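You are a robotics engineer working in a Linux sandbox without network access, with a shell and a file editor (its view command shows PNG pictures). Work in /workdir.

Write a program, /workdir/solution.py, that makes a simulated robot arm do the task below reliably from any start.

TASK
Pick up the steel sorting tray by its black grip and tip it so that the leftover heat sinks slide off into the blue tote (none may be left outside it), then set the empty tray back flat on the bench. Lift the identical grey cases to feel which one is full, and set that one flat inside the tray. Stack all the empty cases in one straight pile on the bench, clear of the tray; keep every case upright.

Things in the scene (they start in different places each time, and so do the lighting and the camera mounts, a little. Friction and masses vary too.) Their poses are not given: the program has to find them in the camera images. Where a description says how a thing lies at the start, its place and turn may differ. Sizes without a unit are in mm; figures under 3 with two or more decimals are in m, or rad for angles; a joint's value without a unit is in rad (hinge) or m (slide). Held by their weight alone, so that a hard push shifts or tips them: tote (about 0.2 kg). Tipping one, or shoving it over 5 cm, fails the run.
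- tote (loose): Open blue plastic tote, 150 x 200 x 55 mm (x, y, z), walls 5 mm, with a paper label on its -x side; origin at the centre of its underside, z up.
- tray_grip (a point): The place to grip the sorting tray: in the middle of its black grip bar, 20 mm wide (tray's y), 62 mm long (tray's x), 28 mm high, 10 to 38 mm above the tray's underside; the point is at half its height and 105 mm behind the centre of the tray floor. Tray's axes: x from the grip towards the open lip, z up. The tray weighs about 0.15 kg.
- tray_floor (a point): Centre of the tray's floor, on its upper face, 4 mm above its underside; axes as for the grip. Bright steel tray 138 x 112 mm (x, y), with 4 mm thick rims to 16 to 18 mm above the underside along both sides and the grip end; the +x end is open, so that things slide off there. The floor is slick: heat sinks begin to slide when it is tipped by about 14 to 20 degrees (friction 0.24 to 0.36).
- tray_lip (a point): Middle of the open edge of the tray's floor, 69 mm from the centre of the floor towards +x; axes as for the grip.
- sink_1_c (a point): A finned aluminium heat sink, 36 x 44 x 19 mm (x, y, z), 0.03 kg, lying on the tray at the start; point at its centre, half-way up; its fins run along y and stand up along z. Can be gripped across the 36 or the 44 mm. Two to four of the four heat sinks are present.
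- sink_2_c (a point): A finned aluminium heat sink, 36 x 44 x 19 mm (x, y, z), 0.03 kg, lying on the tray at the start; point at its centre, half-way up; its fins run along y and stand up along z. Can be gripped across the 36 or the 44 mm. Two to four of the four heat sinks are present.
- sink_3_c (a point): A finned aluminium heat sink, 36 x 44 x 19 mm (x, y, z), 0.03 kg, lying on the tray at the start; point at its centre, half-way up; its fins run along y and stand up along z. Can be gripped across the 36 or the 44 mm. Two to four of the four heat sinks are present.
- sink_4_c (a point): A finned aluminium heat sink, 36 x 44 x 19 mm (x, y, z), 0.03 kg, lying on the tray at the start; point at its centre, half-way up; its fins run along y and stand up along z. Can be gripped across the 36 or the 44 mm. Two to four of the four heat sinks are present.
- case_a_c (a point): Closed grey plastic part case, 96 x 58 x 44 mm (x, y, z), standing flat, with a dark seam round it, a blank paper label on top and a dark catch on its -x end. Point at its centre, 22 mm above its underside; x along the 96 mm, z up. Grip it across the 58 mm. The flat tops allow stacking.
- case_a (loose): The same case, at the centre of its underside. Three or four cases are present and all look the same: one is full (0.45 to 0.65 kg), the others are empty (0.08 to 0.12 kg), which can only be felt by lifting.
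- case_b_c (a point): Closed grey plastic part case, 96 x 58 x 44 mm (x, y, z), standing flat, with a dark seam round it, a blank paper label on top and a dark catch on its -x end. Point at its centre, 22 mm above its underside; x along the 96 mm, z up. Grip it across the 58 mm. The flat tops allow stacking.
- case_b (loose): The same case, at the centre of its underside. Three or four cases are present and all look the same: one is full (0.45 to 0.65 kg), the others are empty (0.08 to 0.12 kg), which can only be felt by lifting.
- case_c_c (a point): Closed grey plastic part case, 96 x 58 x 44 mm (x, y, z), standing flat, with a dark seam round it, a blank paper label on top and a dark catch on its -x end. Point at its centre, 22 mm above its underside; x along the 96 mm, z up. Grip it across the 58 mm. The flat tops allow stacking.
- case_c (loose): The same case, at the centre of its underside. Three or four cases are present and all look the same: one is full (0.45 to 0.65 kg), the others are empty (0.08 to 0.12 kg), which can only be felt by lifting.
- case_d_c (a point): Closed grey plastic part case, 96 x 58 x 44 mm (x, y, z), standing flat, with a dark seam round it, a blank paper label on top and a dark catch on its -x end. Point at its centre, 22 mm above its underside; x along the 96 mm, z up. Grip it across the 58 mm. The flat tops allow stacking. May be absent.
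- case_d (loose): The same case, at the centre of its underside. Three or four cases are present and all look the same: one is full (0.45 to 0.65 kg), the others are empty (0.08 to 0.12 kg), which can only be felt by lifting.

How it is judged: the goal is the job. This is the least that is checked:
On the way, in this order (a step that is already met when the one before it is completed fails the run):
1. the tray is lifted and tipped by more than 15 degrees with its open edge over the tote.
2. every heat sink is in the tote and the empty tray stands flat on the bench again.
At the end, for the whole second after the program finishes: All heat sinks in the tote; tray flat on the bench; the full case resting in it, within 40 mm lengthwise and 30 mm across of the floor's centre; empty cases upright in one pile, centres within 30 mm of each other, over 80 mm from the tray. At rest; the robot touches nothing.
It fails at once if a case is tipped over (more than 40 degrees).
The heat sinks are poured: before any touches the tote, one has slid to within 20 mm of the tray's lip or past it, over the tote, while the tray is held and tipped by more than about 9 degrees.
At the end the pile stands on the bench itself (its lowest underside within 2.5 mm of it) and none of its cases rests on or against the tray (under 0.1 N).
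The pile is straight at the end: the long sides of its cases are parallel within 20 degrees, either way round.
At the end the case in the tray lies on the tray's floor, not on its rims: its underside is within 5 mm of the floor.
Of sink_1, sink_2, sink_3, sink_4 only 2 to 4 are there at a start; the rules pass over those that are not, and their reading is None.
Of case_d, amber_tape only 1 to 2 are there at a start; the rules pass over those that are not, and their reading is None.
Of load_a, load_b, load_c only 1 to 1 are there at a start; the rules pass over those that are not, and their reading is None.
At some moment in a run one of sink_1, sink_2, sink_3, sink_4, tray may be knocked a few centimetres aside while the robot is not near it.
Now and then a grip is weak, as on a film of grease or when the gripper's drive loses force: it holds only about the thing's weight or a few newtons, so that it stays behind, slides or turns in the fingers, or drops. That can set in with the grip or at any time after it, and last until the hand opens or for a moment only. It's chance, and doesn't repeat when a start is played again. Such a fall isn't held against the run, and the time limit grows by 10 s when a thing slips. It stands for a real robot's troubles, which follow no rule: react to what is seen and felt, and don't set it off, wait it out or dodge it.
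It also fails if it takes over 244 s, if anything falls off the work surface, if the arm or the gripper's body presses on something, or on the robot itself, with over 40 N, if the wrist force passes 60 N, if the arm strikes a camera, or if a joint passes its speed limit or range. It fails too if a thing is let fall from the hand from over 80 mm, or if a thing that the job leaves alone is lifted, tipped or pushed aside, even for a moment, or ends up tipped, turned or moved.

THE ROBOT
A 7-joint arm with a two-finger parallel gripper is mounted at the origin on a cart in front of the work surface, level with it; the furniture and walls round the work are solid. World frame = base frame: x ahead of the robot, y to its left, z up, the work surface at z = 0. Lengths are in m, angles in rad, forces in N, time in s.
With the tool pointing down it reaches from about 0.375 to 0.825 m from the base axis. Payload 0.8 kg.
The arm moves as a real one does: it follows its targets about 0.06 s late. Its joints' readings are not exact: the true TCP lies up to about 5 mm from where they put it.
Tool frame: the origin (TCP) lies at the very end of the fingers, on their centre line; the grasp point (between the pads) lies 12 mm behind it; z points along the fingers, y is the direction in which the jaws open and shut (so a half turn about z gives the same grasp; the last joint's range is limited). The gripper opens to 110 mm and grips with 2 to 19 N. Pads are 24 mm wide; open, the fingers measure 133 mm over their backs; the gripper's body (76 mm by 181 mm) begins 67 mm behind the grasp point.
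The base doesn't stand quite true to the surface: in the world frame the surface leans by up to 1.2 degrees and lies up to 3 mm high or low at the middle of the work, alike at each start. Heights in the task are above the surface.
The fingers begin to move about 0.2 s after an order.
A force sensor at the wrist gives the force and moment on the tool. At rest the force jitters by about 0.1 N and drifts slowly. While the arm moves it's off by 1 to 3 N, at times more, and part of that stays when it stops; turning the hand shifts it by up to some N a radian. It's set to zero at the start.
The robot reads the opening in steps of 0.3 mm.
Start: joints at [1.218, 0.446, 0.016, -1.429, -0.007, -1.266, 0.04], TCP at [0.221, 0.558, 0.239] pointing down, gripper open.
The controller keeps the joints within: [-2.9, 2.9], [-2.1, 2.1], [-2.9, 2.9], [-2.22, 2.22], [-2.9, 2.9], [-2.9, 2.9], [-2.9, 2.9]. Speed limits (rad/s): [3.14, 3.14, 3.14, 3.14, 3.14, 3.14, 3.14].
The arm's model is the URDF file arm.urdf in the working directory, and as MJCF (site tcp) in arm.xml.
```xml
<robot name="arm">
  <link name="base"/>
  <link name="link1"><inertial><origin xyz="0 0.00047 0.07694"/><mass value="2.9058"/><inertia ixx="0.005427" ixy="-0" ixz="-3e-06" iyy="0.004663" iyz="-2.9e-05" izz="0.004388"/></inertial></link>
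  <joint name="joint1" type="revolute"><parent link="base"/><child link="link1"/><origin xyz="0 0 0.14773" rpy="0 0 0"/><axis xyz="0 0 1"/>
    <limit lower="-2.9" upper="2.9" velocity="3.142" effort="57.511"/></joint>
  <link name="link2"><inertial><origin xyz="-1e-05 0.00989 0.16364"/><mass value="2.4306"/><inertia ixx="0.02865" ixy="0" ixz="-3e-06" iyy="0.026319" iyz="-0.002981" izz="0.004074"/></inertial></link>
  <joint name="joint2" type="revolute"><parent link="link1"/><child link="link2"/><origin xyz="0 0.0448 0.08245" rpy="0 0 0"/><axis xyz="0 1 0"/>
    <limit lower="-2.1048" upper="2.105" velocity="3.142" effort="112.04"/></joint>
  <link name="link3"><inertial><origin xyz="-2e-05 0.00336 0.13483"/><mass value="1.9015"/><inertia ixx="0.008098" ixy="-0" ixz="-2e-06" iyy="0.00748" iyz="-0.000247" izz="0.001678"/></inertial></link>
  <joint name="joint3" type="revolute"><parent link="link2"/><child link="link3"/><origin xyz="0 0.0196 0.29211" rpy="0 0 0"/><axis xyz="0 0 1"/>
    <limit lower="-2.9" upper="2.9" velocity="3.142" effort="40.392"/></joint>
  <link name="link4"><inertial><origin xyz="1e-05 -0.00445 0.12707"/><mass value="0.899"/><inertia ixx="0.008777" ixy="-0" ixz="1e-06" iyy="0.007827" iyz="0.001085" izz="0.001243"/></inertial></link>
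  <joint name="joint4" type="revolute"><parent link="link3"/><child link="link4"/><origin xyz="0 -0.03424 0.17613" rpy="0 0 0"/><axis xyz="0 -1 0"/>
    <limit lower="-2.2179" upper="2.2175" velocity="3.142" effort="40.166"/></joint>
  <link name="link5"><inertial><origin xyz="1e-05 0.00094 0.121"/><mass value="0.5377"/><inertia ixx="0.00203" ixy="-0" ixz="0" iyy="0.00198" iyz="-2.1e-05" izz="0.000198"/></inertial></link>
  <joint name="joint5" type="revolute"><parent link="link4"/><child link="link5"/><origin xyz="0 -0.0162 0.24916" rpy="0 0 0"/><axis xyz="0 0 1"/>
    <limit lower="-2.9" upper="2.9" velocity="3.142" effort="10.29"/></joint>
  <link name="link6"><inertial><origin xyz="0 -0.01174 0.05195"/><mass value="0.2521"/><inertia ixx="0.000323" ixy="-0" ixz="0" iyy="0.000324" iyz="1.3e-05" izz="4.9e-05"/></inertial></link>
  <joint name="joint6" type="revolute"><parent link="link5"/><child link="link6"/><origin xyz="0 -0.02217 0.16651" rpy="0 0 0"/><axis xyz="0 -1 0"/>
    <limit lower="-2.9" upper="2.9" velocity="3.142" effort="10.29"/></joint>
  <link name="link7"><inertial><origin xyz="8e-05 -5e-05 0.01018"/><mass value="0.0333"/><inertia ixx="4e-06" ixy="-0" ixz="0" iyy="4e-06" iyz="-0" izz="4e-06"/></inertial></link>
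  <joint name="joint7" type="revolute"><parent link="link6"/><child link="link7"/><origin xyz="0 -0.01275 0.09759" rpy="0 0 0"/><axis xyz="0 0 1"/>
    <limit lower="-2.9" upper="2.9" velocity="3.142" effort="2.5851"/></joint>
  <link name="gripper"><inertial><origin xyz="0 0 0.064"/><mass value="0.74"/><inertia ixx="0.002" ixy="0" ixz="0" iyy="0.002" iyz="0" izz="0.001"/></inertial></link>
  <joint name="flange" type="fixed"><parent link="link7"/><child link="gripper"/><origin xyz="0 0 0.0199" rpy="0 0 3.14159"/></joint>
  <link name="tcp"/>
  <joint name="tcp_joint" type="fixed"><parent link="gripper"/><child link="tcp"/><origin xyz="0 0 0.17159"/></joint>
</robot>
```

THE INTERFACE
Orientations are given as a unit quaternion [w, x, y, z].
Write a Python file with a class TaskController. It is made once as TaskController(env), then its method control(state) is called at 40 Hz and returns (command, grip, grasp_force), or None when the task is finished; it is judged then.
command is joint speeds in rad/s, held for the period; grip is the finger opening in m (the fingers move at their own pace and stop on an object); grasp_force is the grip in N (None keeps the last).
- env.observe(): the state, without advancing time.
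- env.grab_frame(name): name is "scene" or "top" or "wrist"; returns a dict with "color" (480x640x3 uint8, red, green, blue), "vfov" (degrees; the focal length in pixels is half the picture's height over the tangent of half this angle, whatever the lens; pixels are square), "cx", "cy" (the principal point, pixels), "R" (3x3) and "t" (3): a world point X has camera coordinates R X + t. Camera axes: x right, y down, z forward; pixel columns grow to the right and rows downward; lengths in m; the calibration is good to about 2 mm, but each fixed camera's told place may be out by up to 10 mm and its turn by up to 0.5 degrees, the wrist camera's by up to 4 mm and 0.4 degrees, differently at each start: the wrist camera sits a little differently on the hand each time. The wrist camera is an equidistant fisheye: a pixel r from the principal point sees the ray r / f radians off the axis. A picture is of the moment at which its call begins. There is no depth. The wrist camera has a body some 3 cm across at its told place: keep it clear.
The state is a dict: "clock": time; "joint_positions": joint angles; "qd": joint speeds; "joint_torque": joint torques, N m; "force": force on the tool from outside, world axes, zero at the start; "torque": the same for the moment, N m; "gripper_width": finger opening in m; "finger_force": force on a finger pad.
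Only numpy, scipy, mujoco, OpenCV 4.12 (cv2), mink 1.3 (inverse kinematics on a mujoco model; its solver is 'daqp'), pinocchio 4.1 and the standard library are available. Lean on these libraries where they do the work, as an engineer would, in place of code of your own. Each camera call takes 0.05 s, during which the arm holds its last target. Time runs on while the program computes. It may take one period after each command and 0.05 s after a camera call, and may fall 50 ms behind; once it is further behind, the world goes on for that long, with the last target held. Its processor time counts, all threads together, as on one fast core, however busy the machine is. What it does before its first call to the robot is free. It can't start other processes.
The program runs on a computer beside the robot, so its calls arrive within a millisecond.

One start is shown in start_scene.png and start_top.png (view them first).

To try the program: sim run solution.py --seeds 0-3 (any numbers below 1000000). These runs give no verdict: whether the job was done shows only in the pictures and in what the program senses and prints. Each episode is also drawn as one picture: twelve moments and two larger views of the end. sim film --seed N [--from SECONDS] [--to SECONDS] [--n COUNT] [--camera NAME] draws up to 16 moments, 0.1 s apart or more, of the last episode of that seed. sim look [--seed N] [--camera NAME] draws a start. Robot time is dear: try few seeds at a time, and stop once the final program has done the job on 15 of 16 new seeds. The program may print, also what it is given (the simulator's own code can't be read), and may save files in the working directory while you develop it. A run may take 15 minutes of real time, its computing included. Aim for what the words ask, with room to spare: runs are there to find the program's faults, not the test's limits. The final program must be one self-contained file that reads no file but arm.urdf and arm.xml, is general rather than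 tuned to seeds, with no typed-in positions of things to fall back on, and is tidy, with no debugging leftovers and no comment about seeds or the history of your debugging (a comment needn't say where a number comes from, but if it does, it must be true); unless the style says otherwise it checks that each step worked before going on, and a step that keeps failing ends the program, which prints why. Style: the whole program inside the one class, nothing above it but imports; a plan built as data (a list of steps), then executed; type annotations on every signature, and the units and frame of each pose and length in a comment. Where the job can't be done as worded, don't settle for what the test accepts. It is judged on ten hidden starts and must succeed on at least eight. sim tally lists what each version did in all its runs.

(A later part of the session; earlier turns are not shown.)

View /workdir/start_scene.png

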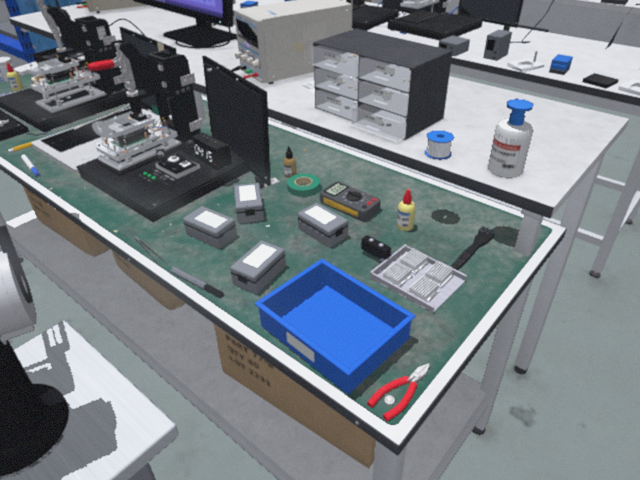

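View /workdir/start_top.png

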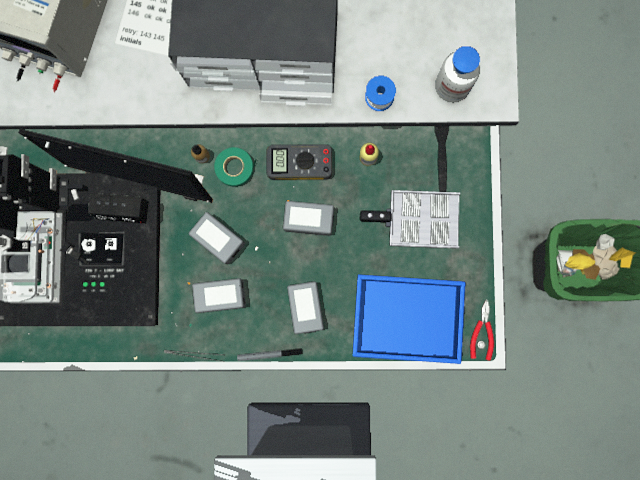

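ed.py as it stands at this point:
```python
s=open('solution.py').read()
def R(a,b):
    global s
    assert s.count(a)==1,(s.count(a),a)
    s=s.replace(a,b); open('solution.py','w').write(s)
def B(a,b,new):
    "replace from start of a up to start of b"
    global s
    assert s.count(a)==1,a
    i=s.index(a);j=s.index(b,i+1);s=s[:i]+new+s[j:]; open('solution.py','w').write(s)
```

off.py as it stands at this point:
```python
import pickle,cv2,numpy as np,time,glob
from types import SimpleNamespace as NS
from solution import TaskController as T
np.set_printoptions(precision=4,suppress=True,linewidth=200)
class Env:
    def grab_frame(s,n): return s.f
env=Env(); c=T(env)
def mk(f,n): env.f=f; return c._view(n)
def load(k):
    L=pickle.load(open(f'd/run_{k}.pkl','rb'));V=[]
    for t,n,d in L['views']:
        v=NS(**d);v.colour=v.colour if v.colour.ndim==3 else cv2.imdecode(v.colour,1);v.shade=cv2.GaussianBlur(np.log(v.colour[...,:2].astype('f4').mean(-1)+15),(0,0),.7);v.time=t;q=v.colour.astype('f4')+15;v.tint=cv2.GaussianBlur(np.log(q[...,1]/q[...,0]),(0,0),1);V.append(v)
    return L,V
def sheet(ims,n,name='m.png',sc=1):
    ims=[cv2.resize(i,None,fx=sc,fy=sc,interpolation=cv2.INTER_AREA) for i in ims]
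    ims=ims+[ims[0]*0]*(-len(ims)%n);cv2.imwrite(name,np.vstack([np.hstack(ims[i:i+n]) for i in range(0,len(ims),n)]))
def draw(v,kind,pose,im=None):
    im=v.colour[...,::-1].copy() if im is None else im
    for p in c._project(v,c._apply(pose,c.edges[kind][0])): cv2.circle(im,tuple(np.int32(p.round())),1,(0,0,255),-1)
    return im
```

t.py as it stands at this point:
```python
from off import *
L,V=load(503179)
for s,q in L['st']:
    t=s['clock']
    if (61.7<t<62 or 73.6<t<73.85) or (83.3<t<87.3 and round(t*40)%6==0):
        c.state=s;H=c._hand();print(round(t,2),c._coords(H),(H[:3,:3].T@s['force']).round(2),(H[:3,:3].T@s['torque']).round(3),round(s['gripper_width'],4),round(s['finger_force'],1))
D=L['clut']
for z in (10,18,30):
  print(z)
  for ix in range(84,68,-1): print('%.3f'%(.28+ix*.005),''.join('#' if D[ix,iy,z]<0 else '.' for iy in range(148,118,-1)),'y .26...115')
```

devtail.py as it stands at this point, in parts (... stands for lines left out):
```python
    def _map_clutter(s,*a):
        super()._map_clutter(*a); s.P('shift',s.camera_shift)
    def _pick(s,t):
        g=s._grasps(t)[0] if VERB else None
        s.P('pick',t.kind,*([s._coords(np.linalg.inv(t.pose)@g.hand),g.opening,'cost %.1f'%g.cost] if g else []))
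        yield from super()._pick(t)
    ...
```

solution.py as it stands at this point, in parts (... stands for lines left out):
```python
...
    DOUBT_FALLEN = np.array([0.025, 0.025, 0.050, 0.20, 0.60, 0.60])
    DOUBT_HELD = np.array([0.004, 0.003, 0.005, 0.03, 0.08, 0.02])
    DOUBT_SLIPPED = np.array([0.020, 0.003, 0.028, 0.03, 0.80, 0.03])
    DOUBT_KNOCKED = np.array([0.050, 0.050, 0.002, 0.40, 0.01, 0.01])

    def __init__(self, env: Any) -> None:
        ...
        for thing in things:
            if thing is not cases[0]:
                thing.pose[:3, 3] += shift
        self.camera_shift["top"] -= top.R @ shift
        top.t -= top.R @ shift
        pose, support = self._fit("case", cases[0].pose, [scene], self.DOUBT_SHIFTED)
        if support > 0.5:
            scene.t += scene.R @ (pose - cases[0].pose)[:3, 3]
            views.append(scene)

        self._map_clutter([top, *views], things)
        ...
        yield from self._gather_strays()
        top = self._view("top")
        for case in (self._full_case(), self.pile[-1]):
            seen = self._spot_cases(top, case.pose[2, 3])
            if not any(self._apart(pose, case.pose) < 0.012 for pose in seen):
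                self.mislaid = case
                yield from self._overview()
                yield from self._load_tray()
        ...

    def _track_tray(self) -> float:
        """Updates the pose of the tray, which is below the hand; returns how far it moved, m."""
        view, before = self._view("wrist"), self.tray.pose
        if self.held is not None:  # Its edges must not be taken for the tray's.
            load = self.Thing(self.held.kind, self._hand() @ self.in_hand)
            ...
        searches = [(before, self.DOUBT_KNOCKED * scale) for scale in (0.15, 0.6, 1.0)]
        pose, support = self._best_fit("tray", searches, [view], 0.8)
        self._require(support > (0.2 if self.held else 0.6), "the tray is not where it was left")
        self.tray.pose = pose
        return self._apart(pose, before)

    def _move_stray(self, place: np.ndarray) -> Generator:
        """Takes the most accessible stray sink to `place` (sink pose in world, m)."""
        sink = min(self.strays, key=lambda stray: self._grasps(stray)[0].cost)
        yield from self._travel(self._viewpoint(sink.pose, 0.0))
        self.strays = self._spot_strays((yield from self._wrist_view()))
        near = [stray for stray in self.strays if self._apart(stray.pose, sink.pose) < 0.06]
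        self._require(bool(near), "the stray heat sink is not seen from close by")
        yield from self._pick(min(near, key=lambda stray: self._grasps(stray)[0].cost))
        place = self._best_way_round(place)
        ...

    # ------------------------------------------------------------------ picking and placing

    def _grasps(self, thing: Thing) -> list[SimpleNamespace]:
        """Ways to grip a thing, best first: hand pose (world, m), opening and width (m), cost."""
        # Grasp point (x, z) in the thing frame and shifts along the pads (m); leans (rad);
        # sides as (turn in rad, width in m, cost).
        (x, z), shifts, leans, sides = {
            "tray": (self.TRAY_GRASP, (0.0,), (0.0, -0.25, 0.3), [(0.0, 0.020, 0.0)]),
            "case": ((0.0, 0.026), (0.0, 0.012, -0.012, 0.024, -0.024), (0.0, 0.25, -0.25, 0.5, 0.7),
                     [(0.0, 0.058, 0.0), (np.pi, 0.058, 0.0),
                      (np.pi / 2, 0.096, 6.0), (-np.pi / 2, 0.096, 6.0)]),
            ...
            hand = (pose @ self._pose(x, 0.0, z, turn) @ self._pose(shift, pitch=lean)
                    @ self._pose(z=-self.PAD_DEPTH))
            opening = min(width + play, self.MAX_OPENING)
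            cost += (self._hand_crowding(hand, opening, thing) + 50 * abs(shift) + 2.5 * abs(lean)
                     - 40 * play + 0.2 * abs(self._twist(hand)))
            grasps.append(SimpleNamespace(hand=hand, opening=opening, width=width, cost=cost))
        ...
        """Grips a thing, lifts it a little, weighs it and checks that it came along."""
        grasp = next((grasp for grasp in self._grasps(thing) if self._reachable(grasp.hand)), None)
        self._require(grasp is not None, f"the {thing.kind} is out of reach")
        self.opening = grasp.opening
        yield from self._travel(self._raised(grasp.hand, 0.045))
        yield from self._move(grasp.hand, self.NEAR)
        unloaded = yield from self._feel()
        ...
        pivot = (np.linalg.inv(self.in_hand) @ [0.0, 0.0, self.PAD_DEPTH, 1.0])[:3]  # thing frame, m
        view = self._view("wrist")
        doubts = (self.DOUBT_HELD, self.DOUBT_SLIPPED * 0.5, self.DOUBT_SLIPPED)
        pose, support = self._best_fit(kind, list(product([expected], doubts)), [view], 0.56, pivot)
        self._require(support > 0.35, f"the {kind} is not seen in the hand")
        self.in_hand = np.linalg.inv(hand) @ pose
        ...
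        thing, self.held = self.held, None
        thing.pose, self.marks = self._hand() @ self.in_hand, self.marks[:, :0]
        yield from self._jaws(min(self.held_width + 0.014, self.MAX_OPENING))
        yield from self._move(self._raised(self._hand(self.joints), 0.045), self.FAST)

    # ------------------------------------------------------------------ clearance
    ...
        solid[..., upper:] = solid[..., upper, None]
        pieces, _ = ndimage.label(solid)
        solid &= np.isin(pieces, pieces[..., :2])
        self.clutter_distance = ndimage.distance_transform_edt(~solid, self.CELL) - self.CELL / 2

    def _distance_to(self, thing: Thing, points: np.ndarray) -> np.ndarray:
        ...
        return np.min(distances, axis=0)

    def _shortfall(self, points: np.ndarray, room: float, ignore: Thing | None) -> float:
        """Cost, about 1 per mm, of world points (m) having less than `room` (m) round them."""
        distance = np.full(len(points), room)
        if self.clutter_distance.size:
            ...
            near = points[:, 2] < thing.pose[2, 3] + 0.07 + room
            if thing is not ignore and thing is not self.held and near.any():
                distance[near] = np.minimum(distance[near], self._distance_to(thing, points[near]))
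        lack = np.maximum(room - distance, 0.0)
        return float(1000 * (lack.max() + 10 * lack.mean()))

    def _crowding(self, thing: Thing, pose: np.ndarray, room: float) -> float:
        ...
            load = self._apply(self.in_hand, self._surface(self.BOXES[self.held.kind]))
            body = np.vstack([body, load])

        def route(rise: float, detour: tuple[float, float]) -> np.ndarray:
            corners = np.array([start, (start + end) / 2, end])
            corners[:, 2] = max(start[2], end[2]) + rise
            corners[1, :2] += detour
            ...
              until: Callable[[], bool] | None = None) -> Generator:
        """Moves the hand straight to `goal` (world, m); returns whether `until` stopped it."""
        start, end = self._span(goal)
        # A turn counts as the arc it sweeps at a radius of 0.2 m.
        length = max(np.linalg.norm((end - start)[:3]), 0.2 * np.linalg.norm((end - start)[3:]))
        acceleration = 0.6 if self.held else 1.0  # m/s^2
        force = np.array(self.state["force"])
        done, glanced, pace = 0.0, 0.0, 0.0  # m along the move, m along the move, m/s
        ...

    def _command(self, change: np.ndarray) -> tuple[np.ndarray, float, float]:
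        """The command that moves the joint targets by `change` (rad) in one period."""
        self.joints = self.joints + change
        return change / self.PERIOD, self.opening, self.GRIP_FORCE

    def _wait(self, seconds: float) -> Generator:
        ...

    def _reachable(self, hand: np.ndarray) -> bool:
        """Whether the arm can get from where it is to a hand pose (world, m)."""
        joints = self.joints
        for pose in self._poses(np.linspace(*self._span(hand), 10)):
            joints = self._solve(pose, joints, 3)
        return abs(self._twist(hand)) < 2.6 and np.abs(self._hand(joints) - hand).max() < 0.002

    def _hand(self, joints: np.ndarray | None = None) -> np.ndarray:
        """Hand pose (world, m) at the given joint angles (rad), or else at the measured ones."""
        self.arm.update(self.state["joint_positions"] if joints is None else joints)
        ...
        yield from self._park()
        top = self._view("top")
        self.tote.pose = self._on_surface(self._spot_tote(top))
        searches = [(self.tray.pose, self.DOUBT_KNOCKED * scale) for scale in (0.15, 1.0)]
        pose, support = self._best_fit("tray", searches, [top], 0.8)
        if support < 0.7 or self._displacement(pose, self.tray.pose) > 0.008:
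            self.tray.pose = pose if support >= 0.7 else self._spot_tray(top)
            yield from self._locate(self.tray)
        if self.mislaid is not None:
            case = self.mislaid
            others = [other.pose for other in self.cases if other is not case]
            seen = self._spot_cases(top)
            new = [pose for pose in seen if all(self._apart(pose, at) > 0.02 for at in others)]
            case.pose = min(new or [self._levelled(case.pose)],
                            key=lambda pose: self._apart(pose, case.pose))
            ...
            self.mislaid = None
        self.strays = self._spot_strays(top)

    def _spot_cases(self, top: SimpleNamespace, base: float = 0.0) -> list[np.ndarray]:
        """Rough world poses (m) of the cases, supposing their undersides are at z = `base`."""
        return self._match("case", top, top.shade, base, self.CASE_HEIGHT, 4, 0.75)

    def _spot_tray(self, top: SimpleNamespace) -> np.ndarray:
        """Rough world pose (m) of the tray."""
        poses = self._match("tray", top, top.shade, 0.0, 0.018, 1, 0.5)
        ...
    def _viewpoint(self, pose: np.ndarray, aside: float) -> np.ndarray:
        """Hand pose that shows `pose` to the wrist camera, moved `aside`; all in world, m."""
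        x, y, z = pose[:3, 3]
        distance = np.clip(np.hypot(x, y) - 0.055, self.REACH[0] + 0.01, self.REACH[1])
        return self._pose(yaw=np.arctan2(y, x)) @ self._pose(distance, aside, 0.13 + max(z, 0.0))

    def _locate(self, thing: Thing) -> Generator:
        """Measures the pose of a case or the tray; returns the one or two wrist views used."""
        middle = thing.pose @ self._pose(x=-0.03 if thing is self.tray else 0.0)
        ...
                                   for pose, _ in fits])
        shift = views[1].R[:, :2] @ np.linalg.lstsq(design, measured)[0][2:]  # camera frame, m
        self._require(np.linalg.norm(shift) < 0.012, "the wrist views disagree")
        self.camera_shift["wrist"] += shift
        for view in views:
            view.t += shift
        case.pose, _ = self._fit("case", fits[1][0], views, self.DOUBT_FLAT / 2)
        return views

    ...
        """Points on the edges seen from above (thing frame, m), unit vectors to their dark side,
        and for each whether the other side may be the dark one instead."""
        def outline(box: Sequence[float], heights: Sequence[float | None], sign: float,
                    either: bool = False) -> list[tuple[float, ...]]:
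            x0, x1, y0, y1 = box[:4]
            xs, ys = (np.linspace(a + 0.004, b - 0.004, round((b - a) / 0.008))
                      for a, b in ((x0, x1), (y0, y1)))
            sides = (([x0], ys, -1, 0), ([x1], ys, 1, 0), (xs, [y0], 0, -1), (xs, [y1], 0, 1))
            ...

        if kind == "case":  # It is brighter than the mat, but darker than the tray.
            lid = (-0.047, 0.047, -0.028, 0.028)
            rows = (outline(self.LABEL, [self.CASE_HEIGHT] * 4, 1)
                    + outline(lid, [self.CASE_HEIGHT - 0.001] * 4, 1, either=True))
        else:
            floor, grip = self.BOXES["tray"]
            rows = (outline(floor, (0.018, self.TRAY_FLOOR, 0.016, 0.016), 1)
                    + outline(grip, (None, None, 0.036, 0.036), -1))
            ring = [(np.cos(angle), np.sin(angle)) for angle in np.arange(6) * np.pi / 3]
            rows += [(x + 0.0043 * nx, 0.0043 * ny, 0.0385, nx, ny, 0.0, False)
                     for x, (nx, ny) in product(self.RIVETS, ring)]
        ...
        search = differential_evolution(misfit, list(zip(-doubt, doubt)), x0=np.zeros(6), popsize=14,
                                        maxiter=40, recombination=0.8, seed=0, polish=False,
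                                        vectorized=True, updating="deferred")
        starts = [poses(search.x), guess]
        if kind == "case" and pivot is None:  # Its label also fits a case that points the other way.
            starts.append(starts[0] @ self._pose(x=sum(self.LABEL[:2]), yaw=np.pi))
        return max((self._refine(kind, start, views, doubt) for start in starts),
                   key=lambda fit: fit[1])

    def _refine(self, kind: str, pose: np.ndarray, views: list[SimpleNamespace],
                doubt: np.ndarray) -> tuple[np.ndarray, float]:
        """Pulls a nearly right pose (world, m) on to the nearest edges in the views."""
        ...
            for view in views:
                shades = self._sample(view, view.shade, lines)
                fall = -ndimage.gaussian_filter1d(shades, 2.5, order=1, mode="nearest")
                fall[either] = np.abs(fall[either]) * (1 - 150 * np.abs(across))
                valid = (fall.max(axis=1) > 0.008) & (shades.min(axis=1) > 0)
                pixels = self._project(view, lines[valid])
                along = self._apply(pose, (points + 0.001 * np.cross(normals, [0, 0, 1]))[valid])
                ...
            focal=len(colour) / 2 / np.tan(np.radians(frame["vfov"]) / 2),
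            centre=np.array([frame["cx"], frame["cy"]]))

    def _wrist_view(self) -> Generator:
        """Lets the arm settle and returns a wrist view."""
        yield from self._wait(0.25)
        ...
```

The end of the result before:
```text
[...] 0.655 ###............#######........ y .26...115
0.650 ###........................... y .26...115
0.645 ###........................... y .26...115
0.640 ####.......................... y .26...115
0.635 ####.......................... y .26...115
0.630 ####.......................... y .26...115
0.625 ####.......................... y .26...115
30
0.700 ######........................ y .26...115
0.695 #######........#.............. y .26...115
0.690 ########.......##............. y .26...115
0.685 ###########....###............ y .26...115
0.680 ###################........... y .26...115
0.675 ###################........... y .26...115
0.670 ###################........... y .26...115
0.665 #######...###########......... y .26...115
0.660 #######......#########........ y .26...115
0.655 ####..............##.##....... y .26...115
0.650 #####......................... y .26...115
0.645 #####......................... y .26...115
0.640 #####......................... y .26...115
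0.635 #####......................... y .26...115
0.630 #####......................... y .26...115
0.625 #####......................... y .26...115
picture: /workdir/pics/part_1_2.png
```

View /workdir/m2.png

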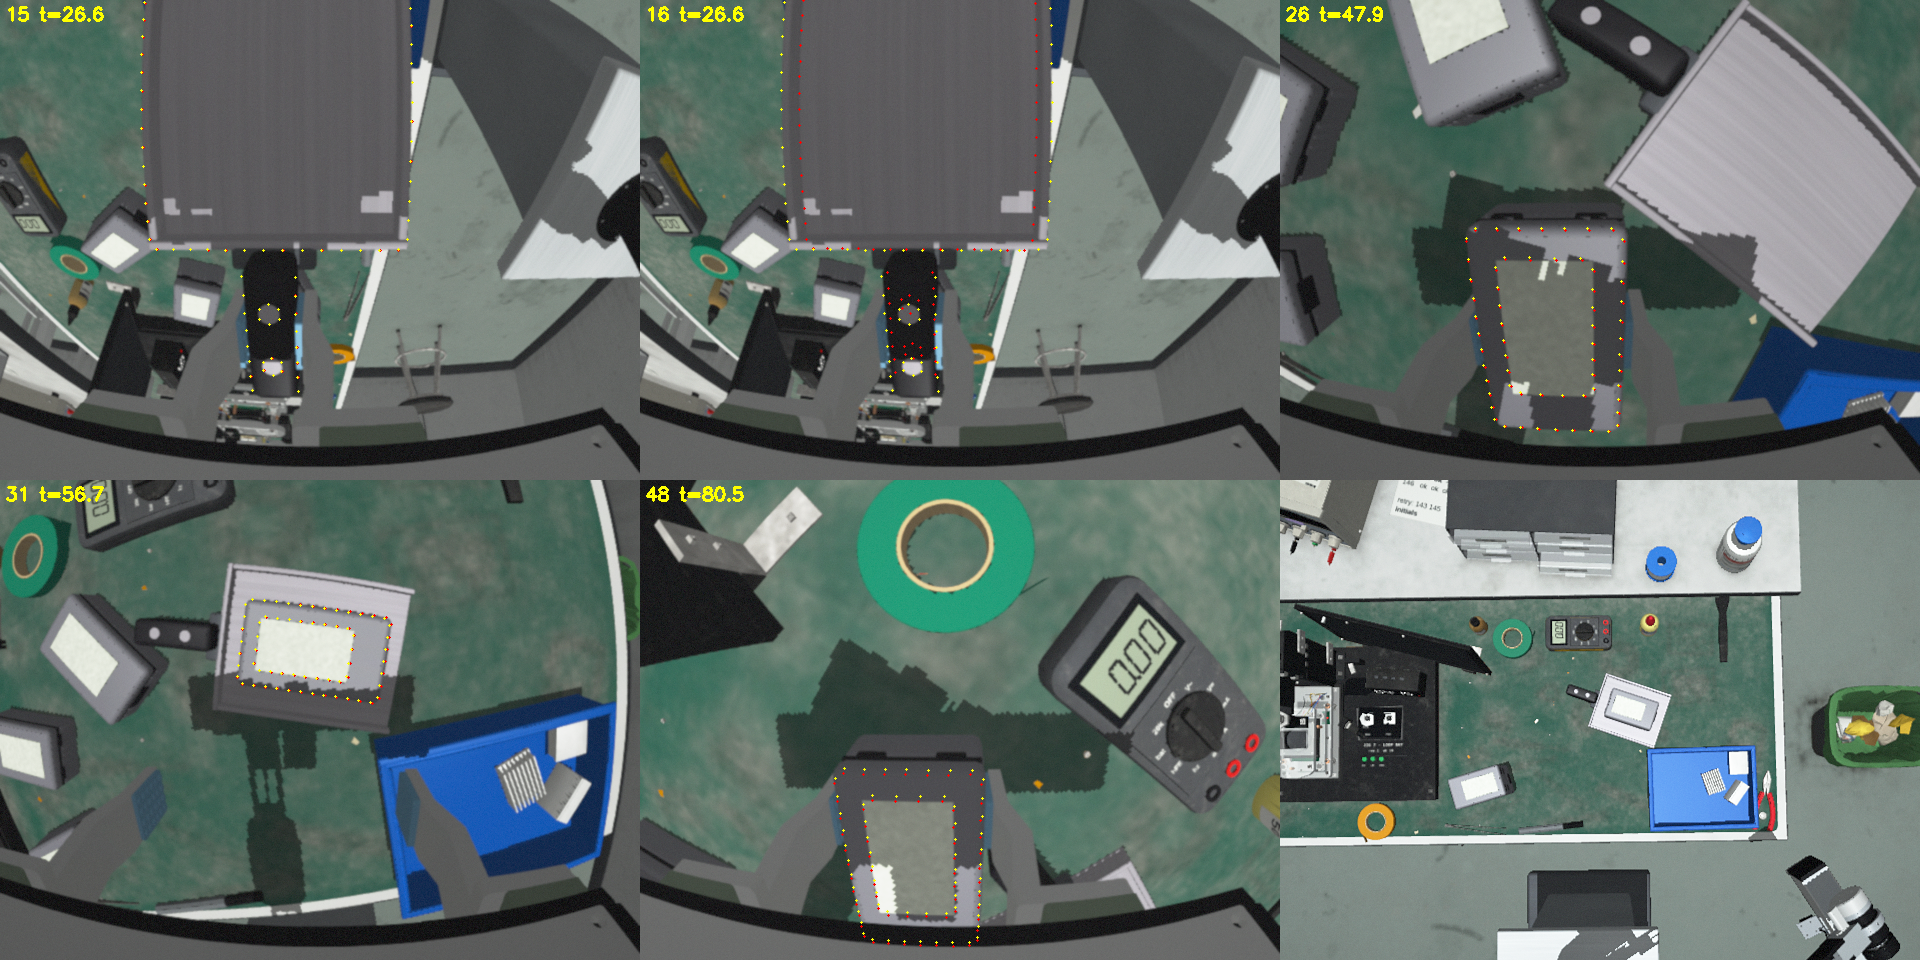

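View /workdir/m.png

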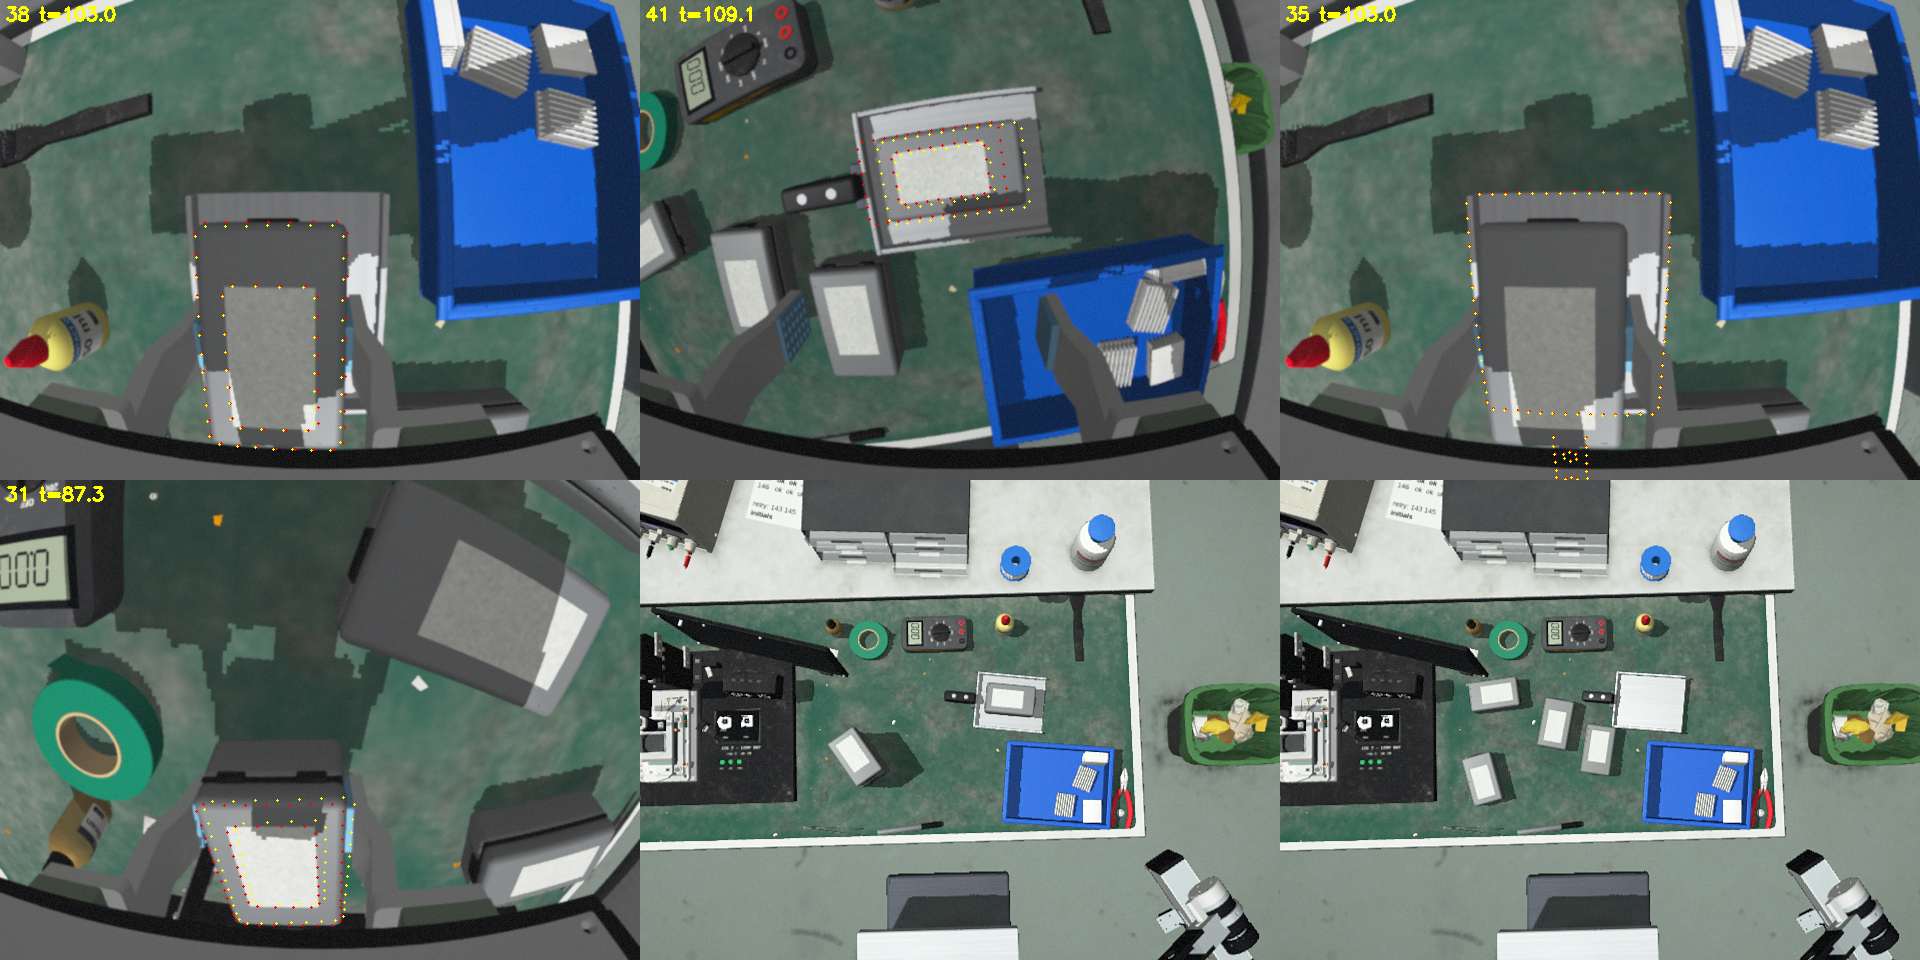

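```bash
cd /workdir; python - <<'E'
from ed import *
B('''
        def route(rise''','''    def _park''','''
        def route(rise: float, share: float, dx: float, dy: float) -> np.ndarray:
            """Corners of a way whose turn is split at a point `share` along it, moved by dx, dy."""
            corners = np.array([start, start, start + share * (end - start), end, end])
            corners[1:4, 2] = max(start[2], end[2]) + rise
            corners[2, :2] += dx, dy
            too_near = self.REACH[0] / np.hypot(*corners[2, :2])
            corners[2, :2] *= max(too_near, 1.0)
            return corners if dx or dy or too_near > 1.0 else np.delete(corners, 2, axis=0)

        def trouble(path: np.ndarray) -> float:
            swept = self._apply(self._poses(path.reshape(-1, 6)), body)
            return self._shortfall(swept.reshape(-1, 3), self.ROOM, None)

        def sweep(corners: np.ndarray) -> np.ndarray:
            return np.vstack([np.linspace(a, b, 2 + int(self._length(a, b) / 0.025))
                              for a, b in zip(corners, corners[1:])])

        # Extra heights and sideways detours, world, m.
        detours = ((-0.06, 0.0), (0.06, 0.0), (0.0, -0.06), (0.0, 0.06), (-0.07, -0.09))
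        vias = [(0.5, 0.0, 0.0)] + [(share, *detour) for share in (0.5, 1.0, 0.0) for detour in detours]
        options = [(rise, *via) for rise in (0.0, 0.02, 0.04, 0.06, 0.10, 0.16) for via in vias]
        unavoidable = trouble(np.array([start, end]))
        best = self._cheapest(options, lambda option: 40 * option[0] + 20 * np.hypot(*option[2:]),
                              lambda option: max(0.0, trouble(sweep(route(*option))) - unavoidable))
        for coords in route(*best)[1:]:
            tight = trouble(sweep(self._span(self._pose(*coords)))) > 12.0
            speed = self.NEAR if tight else self.CARRY if self.held else self.FAST
            yield from self._move(self._pose(*coords), speed)

    @staticmethod
    def _length(start: np.ndarray, end: np.ndarray) -> float:
        """Length (m) of a move between coords; a turn counts as its arc at a radius of 0.15 m."""
        return float(max(np.linalg.norm((end - start)[:3]), 0.15 * np.linalg.norm((end - start)[3:])))

''')
B('''        # A turn counts as the arc it sweeps''','''        acceleration =''','''        length = self._length(start, end)
''')
R('''        """Cost, about 1 per mm, of world points (m) having less than `room` (m) round them."""''','''        """Cost of world points (m) having less than `room` (m) round them; 24 means touching."""''')
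R('''        lack = np.maximum(room - distance, 0.0)
        return float(1000 * (lack.max() + 10 * lack.mean()))''','''        lack = np.maximum(1.0 - distance / room, 0.0) ** 2
        return float(24 * (lack.max() + 10 * lack.mean()))''')
R("self.CELL) - self.CELL / 2","self.CELL) - self.CELL")
B('''    def _grasps(''','''        # Grasp point (x, z)''','''    def _grasp(self, thing: Thing) -> SimpleNamespace:
        """The best way to grip a thing: hand pose (world, m), opening and width (m), and cost."""
''')
B('''            cost += (self._hand_crowding(hand, opening''','''        self.opening = grasp.opening''','''            cost += 50 * abs(shift) + 2.5 * abs(lean) - 40 * play + 0.2 * abs(self._twist(hand))
            grasps.append(SimpleNamespace(hand=hand, opening=opening, width=width, cost=cost))

        def trouble(grasp: SimpleNamespace) -> float:
            crowding = max(self._hand_crowding(self._raised(grasp.hand, rise), grasp.opening, thing)
                           for rise in (0.0, self.APPROACH))
            return crowding + (0.0 if crowding < 60.0 and self._reachable(grasp.hand) else 1000.0)

        best = self._cheapest(grasps, lambda grasp: grasp.cost, trouble)
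        best.cost += trouble(best)
        return best

    def _pick(self, thing: Thing) -> Generator:
        """Grips a thing, lifts it a little, weighs it and checks that it came along."""
        grasp = self._grasp(thing)
        self._require(grasp.cost < 900.0, f"the hand cannot get at the {thing.kind}")
''')
R("self._raised(grasp.hand, 0.045)","self._raised(grasp.hand, self.APPROACH)")
R("self._hand(self.joints), 0.045)","self._hand(self.joints), self.APPROACH)")
R('''    GLANCE =''','''    APPROACH = 0.045  # m above a grasp at which the hand arrives and leaves
    GLANCE =''')
R("sink = min(self.strays, key=lambda stray: self._grasps(stray)[0].cost)","sink = min(self.strays, key=lambda stray: self._grasp(stray).cost)")
R("self._grasps(stray)[0]","self._grasp(stray)")
R("(0.0, 0.25, -0.25, 0.5, 0.7)","(0.0, 0.25, -0.25, 0.4, 0.6)")
B('''        joints = self.joints
        for pose in self._poses(np.linspace(*self._span''','''    def _hand(self''','''        if abs(self._twist(hand)) > 2.6:
            return False
        joints = self.joints
        for pose in self._poses(np.linspace(*self._span(hand), 5)[1:]):
            joints = self._solve(pose, joints, 2)
        return bool(np.abs(self._hand(self._solve(hand, joints, 3)) - hand).max() < 0.002)

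''')
B('''        distance = np.clip(np.hypot(x, y) - 0.055''','''    def _locate''','''        stations = [self._pose(yaw=np.arctan2(y, x)) @ self._pose(
            np.clip(np.hypot(x, y) - back, self.REACH[0] + 0.01, self.REACH[1]), aside, up + max(z, 0.0))
            for back, up in product((0.055, 0.085, 0.11), (0.13, 0.16))]
        return min(stations, key=lambda station: round(self._hand_crowding(station, self.MAX_OPENING)))

''')
R("np.array([0.050, 0.050, 0.002, 0.40,","np.array([0.080, 0.080, 0.002, 0.40,")
R('''            scene.t += scene.R @ (pose - cases[0].pose)[:3, 3]
            views.append(scene)''','''            self._shift_camera("scene", scene.R @ (pose - cases[0].pose)[:3, 3], [scene])
            views.append(scene)''')
R('''        self.camera_shift["top"] -= top.R @ shift
        top.t -= top.R @ shift
''','''        self._shift_camera("top", -top.R @ shift, [top])
''')
R('''        self.camera_shift["wrist"] += shift
        for view in views:
            view.t += shift
''','''        self._shift_camera("wrist", shift, views)
''')
R('''    def _wrist_view''','''    def _shift_camera(self, name: str, shift: np.ndarray, views: list[SimpleNamespace]) -> None:
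        """Adds `shift` (camera frame, m) to a camera's t, in these views and in all later ones."""
        self.camera_shift[name] += shift
        for view in views:
            view.t += shift

    def _wrist_view''')
B('''        view, before = self._view("wrist"), self.tray.pose''','''        self.tray.pose = pose
        return self._apart''','''        views, before = [self._view("wrist"), self._view("scene")], self.tray.pose
        if self.held is not None:  # Its edges must not be taken for the tray's.
            load = self.Thing(self.held.kind, self._hand() @ self.in_hand)
            for view in views:
                view.shade[self._silhouettes(view, [load], 0.002)] = -100.0
        searches = [(before, self.DOUBT_KNOCKED * scale) for scale in (0.1, 0.5, 1.0)]
        pose, support = self._best_fit("tray", searches, views, 0.7)
        self._require(support > (0.25 if self.held else 0.5), "the tray is not where it was left")
''')
R("for scale in (0.15, 1.0)]","for scale in (0.1, 1.0)]")
R("np.arange(6) * np.pi / 3","np.arange(12) * np.pi / 6")
R('''                    either: bool = False) ->''','''                    spacing: float = 0.008, either: bool = False) ->''')
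R("round((b - a) / 0.008)","round((b - a) / spacing)")
R("[self.CASE_HEIGHT] * 4, 1)","[self.CASE_HEIGHT] * 4, 1, spacing=0.0045)")
R('''                fall[either] = np.abs(fall[either]) * (1 - 150 * np.abs(across))
''','''                hue = ndimage.gaussian_filter1d(self._sample(view, view.tint, lines), 2.5, order=1,
                                                mode="nearest")
                fall[either] = np.abs(fall[either])
                fall = (np.maximum(fall, 0.0) + np.abs(hue)) * (1 - 100 * np.abs(across))
''')
B('''        starts = [poses(search.x), guess]''','''    def _refine''','''        best = max((self._refine(kind, start, views, doubt) for start in (guess, poses(search.x))),
                   key=lambda fit: fit[1])
        if kind == "case" and pivot is None:  # Its label also fits a case that points the other way.
            other = self._refine(kind, best[0] @ self._pose(sum(self.LABEL[:2]), yaw=np.pi), views, doubt)
            return other if other[1] > best[1] + 0.04 else best
        return best

''')
R("[view], 0.56, pivot","[view], 0.58, pivot")
B('''            seen = self._spot_cases(top, case.pose[2, 3])''','''                self.mislaid = case''','''            pose, support = self._fit("case", case.pose, [top], self.DOUBT_SHIFTED / 4)
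            if support < 0.6 or self._apart(pose, case.pose) > 0.016:
''')
B('''    def _spot_cases''','''    def _spot_tray''','''    def _spot_cases(self, top: SimpleNamespace, least: float = 0.75) -> list[np.ndarray]:
        """Rough world poses (m) of the cases whose likeness is at least `least`."""
        return self._match("case", top, top.shade, 0.0, self.CASE_HEIGHT, 4, least)

''')
R('''            seen = self._spot_cases(top)
''','''            seen = [pose for pose in self._spot_cases(top, 0.6) if self._apart(pose, case.pose) < 0.13]
''')
d=open('devtail.py').read()
d=d.replace("s._grasps(t)[0]","s._grasp(t)")
open('devtail.py','w').write(d)
E
cat > t.py <<'E'
from off import *
for key in (503179,653619):
    L,V=load(key);seen=set()
    for i,(k,g,vs,d,p,r) in enumerate(L['fits']):
        if r[1]<.85 and i<63 and (d[2]<.02 or p is not None):
            P,s=c._fit(k,g,[V[j] for j in vs],d,p);print(i,k,vs,p is not None,'%.2f -> %.2f'%(r[1],s),c._coords(np.linalg.inv(g)@P))
E
python t.py
```

```text
6 tray [9] True 0.60 -> 0.69 [ 0.0006  0.0001  0.     -0.0025  0.0144  0.0029]
7 tray [16] True 0.66 -> 0.68 [-0.0003  0.      0.0007  0.0004 -0.0006 -0.0086]
8 tray [18] True 0.66 -> 0.68 [-0.0002  0.      0.      0.0002  0.0053 -0.0026]
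9 tray [20] True 0.66 -> 0.71 [-0.0006 -0.0001 -0.0032 -0.0002  0.033  -0.0065]
10 tray [21] True 0.54 -> 0.64 [-0.0001  0.     -0.0001  0.0001  0.0015  0.0011]
11 tray [21] True 0.54 -> 0.64 [-0.0001  0.     -0.0001  0.0001  0.0015  0.001 ]
12 tray [21] True 0.54 -> 0.64 [-0.0001  0.     -0.0001  0.      0.0015  0.0011]
13 tray [32] True 0.61 -> 0.69 [ 0.0003 -0.0001  0.0003 -0.0015 -0.0015  0.004 ]
14 tray [33] False 0.83 -> 0.92 [-0.0013  0.0002  0.0116 -0.0042 -0.0787 -0.0063]
18 case [36] True 0.77 -> 0.78 [-0.0006  0.0005  0.0013 -0.     -0.0147 -0.0057]
19 case [37] True 0.73 -> 0.76 [ 0.      0.0001  0.0003 -0.0055 -0.0212  0.0042]
21 case [39] True 0.73 -> 0.80 [ 0.     -0.0002  0.0017  0.0001  0.0082  0.0203]
22 case [40] True 0.71 -> 0.77 [ 0.0008 -0.0001 -0.0006 -0.0045  0.0105  0.0048]
24 tray [42] False 0.06 -> 0.12 [-0.0044 -0.0002  0.      0.     -0.     -0.    ]
26 tray [43] False 0.84 -> 0.93 [-0.0019  0.001   0.0115  0.0065 -0.0795 -0.005 ]
31 case [47] True 0.84 -> 0.84 [-0.0031  0.0005  0.0002  0.0246  0.0102 -0.0582]
32 case [48] True 0.82 -> 0.87 [ 0.0005 -0.0003  0.0003 -0.0016 -0.003  -0.0071]
35 tray [62] False 0.31 -> 0.45 [ 0.0007 -0.0001  0.0003  0.0003  0.0001 -0.0002]
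36 tray [62] False 0.31 -> 0.46 [ 0.0007 -0.0001  0.0005  0.0001 -0.0005 -0.0018]
37 tray [62] False 0.31 -> 0.46 [ 0.0007 -0.0001  0.0005 -0.0001 -0.0012 -0.0035]
38 case [63] True 0.55 -> 0.70 [-0.0011  0.0008  0.0003  0.0017  0.0241  0.0077]
39 case [63] True 0.55 -> 0.73 [-0.001   0.0006  0.0001  0.0014  0.0228  0.0034]
40 case [63] True 0.56 -> 0.65 [-0.0025  0.0022  0.0017 -0.0012  0.0474  0.0375]
41 case [65] False 0.79 -> 0.82 [ 0.0014 -0.0013 -0.0045 -0.0033  0.0248  0.0082]
45 case [69] True 0.73 -> 0.79 [ 0.0012 -0.0004  0.0005  0.0013 -0.0078  0.0114]
46 case [74] True 0.77 -> 0.78 [ 0.0019 -0.0007 -0.0015 -0.0067  0.0044 -0.0047]
49 case [77] True 0.84 -> 0.84 [-0.0036  0.0001  0.0018  0.0122  0.0241 -0.0675]
50 case [89] True 0.73 -> 0.80 [ 0.0007 -0.0005  0.0002  0.003   0.0022 -0.0179]
53 case [92] True 0.68 -> 0.77 [-0.0006  0.0006  0.0005 -0.0022 -0.0169 -0.004 ]
54 case [100] True 0.74 -> 0.82 [-0.0013 -0.0001 -0.0013 -0.0014 -0.0085 -0.0141]
58 case [105] False 0.81 -> 0.82 [ 0.0005  0.0003 -0.0015  0.0012  0.0236  0.0098]
60 case [107] False 0.82 -> 0.80 [ 0.0022  0.0013 -0.0042  0.0003  0.0032  0.0261]
2 case [7] False 0.76 -> 0.85 [ 0.0005  0.0076 -0.0005  0.0244  0.0292 -0.0176]
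3 case [5, 6, 7] False 0.84 -> 0.82 [-0.0002 -0.0011  0.0018  0.0038  0.0097 -0.0077]
6 tray [8] False 0.82 -> 0.90 [-0.005  -0.0014 -0.0152  0.0391  0.0796 -0.0202]
7 tray [9] True 0.66 -> 0.72 [ 0.     -0.0002 -0.0001 -0.0003  0.0029  0.0123]
8 tray [17] True 0.66 -> 0.69 [ 0.0002 -0.0001  0.0007 -0.0005 -0.0066 -0.0022]
9 tray [19] True 0.50 -> 0.67 [ 0.0002  0.      0.0003  0.0002 -0.0022  0.0019]
10 tray [19] True 0.50 -> 0.68 [ 0.0002 -0.      0.0003 -0.0009 -0.0017  0.0035]
11 tray [19] True 0.51 -> 0.67 [ 0.0002  0.      0.0003  0.0002 -0.0022  0.0021]
12 tray [22] True 0.47 -> 0.62 [-0.0006 -0.0001 -0.0027  0.0015  0.0298 -0.0127]
13 tray [22] True 0.47 -> 0.62 [-0.0006 -0.0001 -0.0028  0.0008  0.0302 -0.0111]
14 tray [22] True 0.47 -> 0.62 [-0.0006 -0.0001 -0.0027  0.0018  0.0297 -0.0137]
15 tray [23] True 0.41 -> 0.62 [-0.0002 -0.0001 -0.0004 -0.0007  0.0023 -0.0007]
16 tray [23] True 0.43 -> 0.62 [-0.0002 -0.0001 -0.0004 -0.0007  0.0023 -0.0007]
17 tray [23] True 0.42 -> 0.63 [-0.0002 -0.0001 -0.0004 -0.001   0.0019  0.0002]
18 tray [34] True 0.67 -> 0.71 [ 0.0001  0.0001  0.0003  0.001  -0.0061 -0.0005]
19 tray [35] False 0.84 -> 0.93 [-0.0009  0.0001  0.0118 -0.0067 -0.0778 -0.0037]
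21 tray [36] False 0.11 -> 0.15 [-0.0008  0.0029  0.      0.0014  0.     -0.    ]
23 tray [37] False 0.72 -> 0.86 [-0.0015 -0.0003  0.0113  0.0028 -0.0792 -0.005 ]
26 case [39] True 0.60 -> 0.76 [ 0.0002 -0.0005  0.0003  0.0014 -0.0181  0.0028]
27 tray [45] False 0.57 -> 0.69 [0.0001 0.0001 0.0003 0.0014 0.0002 0.0001]
28 tray [45] False 0.57 -> 0.69 [ 0.0001  0.0001  0.0004  0.0013 -0.0004  0.0006]
29 tray [45] False 0.57 -> 0.69 [ 0.0001  0.0001  0.0005  0.0013 -0.0011  0.0012]
30 case [46] True 0.63 -> 0.73 [-0.0005  0.0006 -0.0012  0.0013  0.0064  0.0062]
31 case [48] False 0.74 -> 0.85 [-0.0021 -0.0014  0.0013  0.0062  0.035  -0.0386]
32 case [48, 49] False 0.63 -> 0.75 [-0.0015 -0.0002  0.0016  0.0094  0.0162 -0.0215]
33 case [48, 49] False 0.63 -> 0.75 [-0.0015 -0.0002  0.0016  0.0094  0.0162 -0.0215]
34 case [48, 49] False 0.63 -> 0.76 [-0.0016 -0.0006  0.0017  0.0084  0.0186 -0.0301]
48 case [61] True 0.58 -> 0.68 [-0.0027  0.0003 -0.0001  0.0065  0.0085 -0.0028]
49 case [74] True 0.71 -> 0.77 [ 0.0003 -0.0004  0.0003 -0.0009 -0.0037 -0.0061]
53 case [79] False 0.73 -> 0.78 [-0.0008 -0.0009 -0.0013 -0.0002  0.038  -0.0425]
54 case [79, 80] False 0.67 -> 0.76 [ 0.0004  0.0005 -0.0012 -0.0021  0.0091 -0.0195]
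55 case [79, 80] False 0.67 -> 0.76 [ 0.0004  0.0005 -0.0012 -0.0021  0.0091 -0.0195]
56 case [79, 80] False 0.65 -> 0.77 [ 0.0001  0.0002 -0.0009 -0.001   0.015  -0.0244]
```

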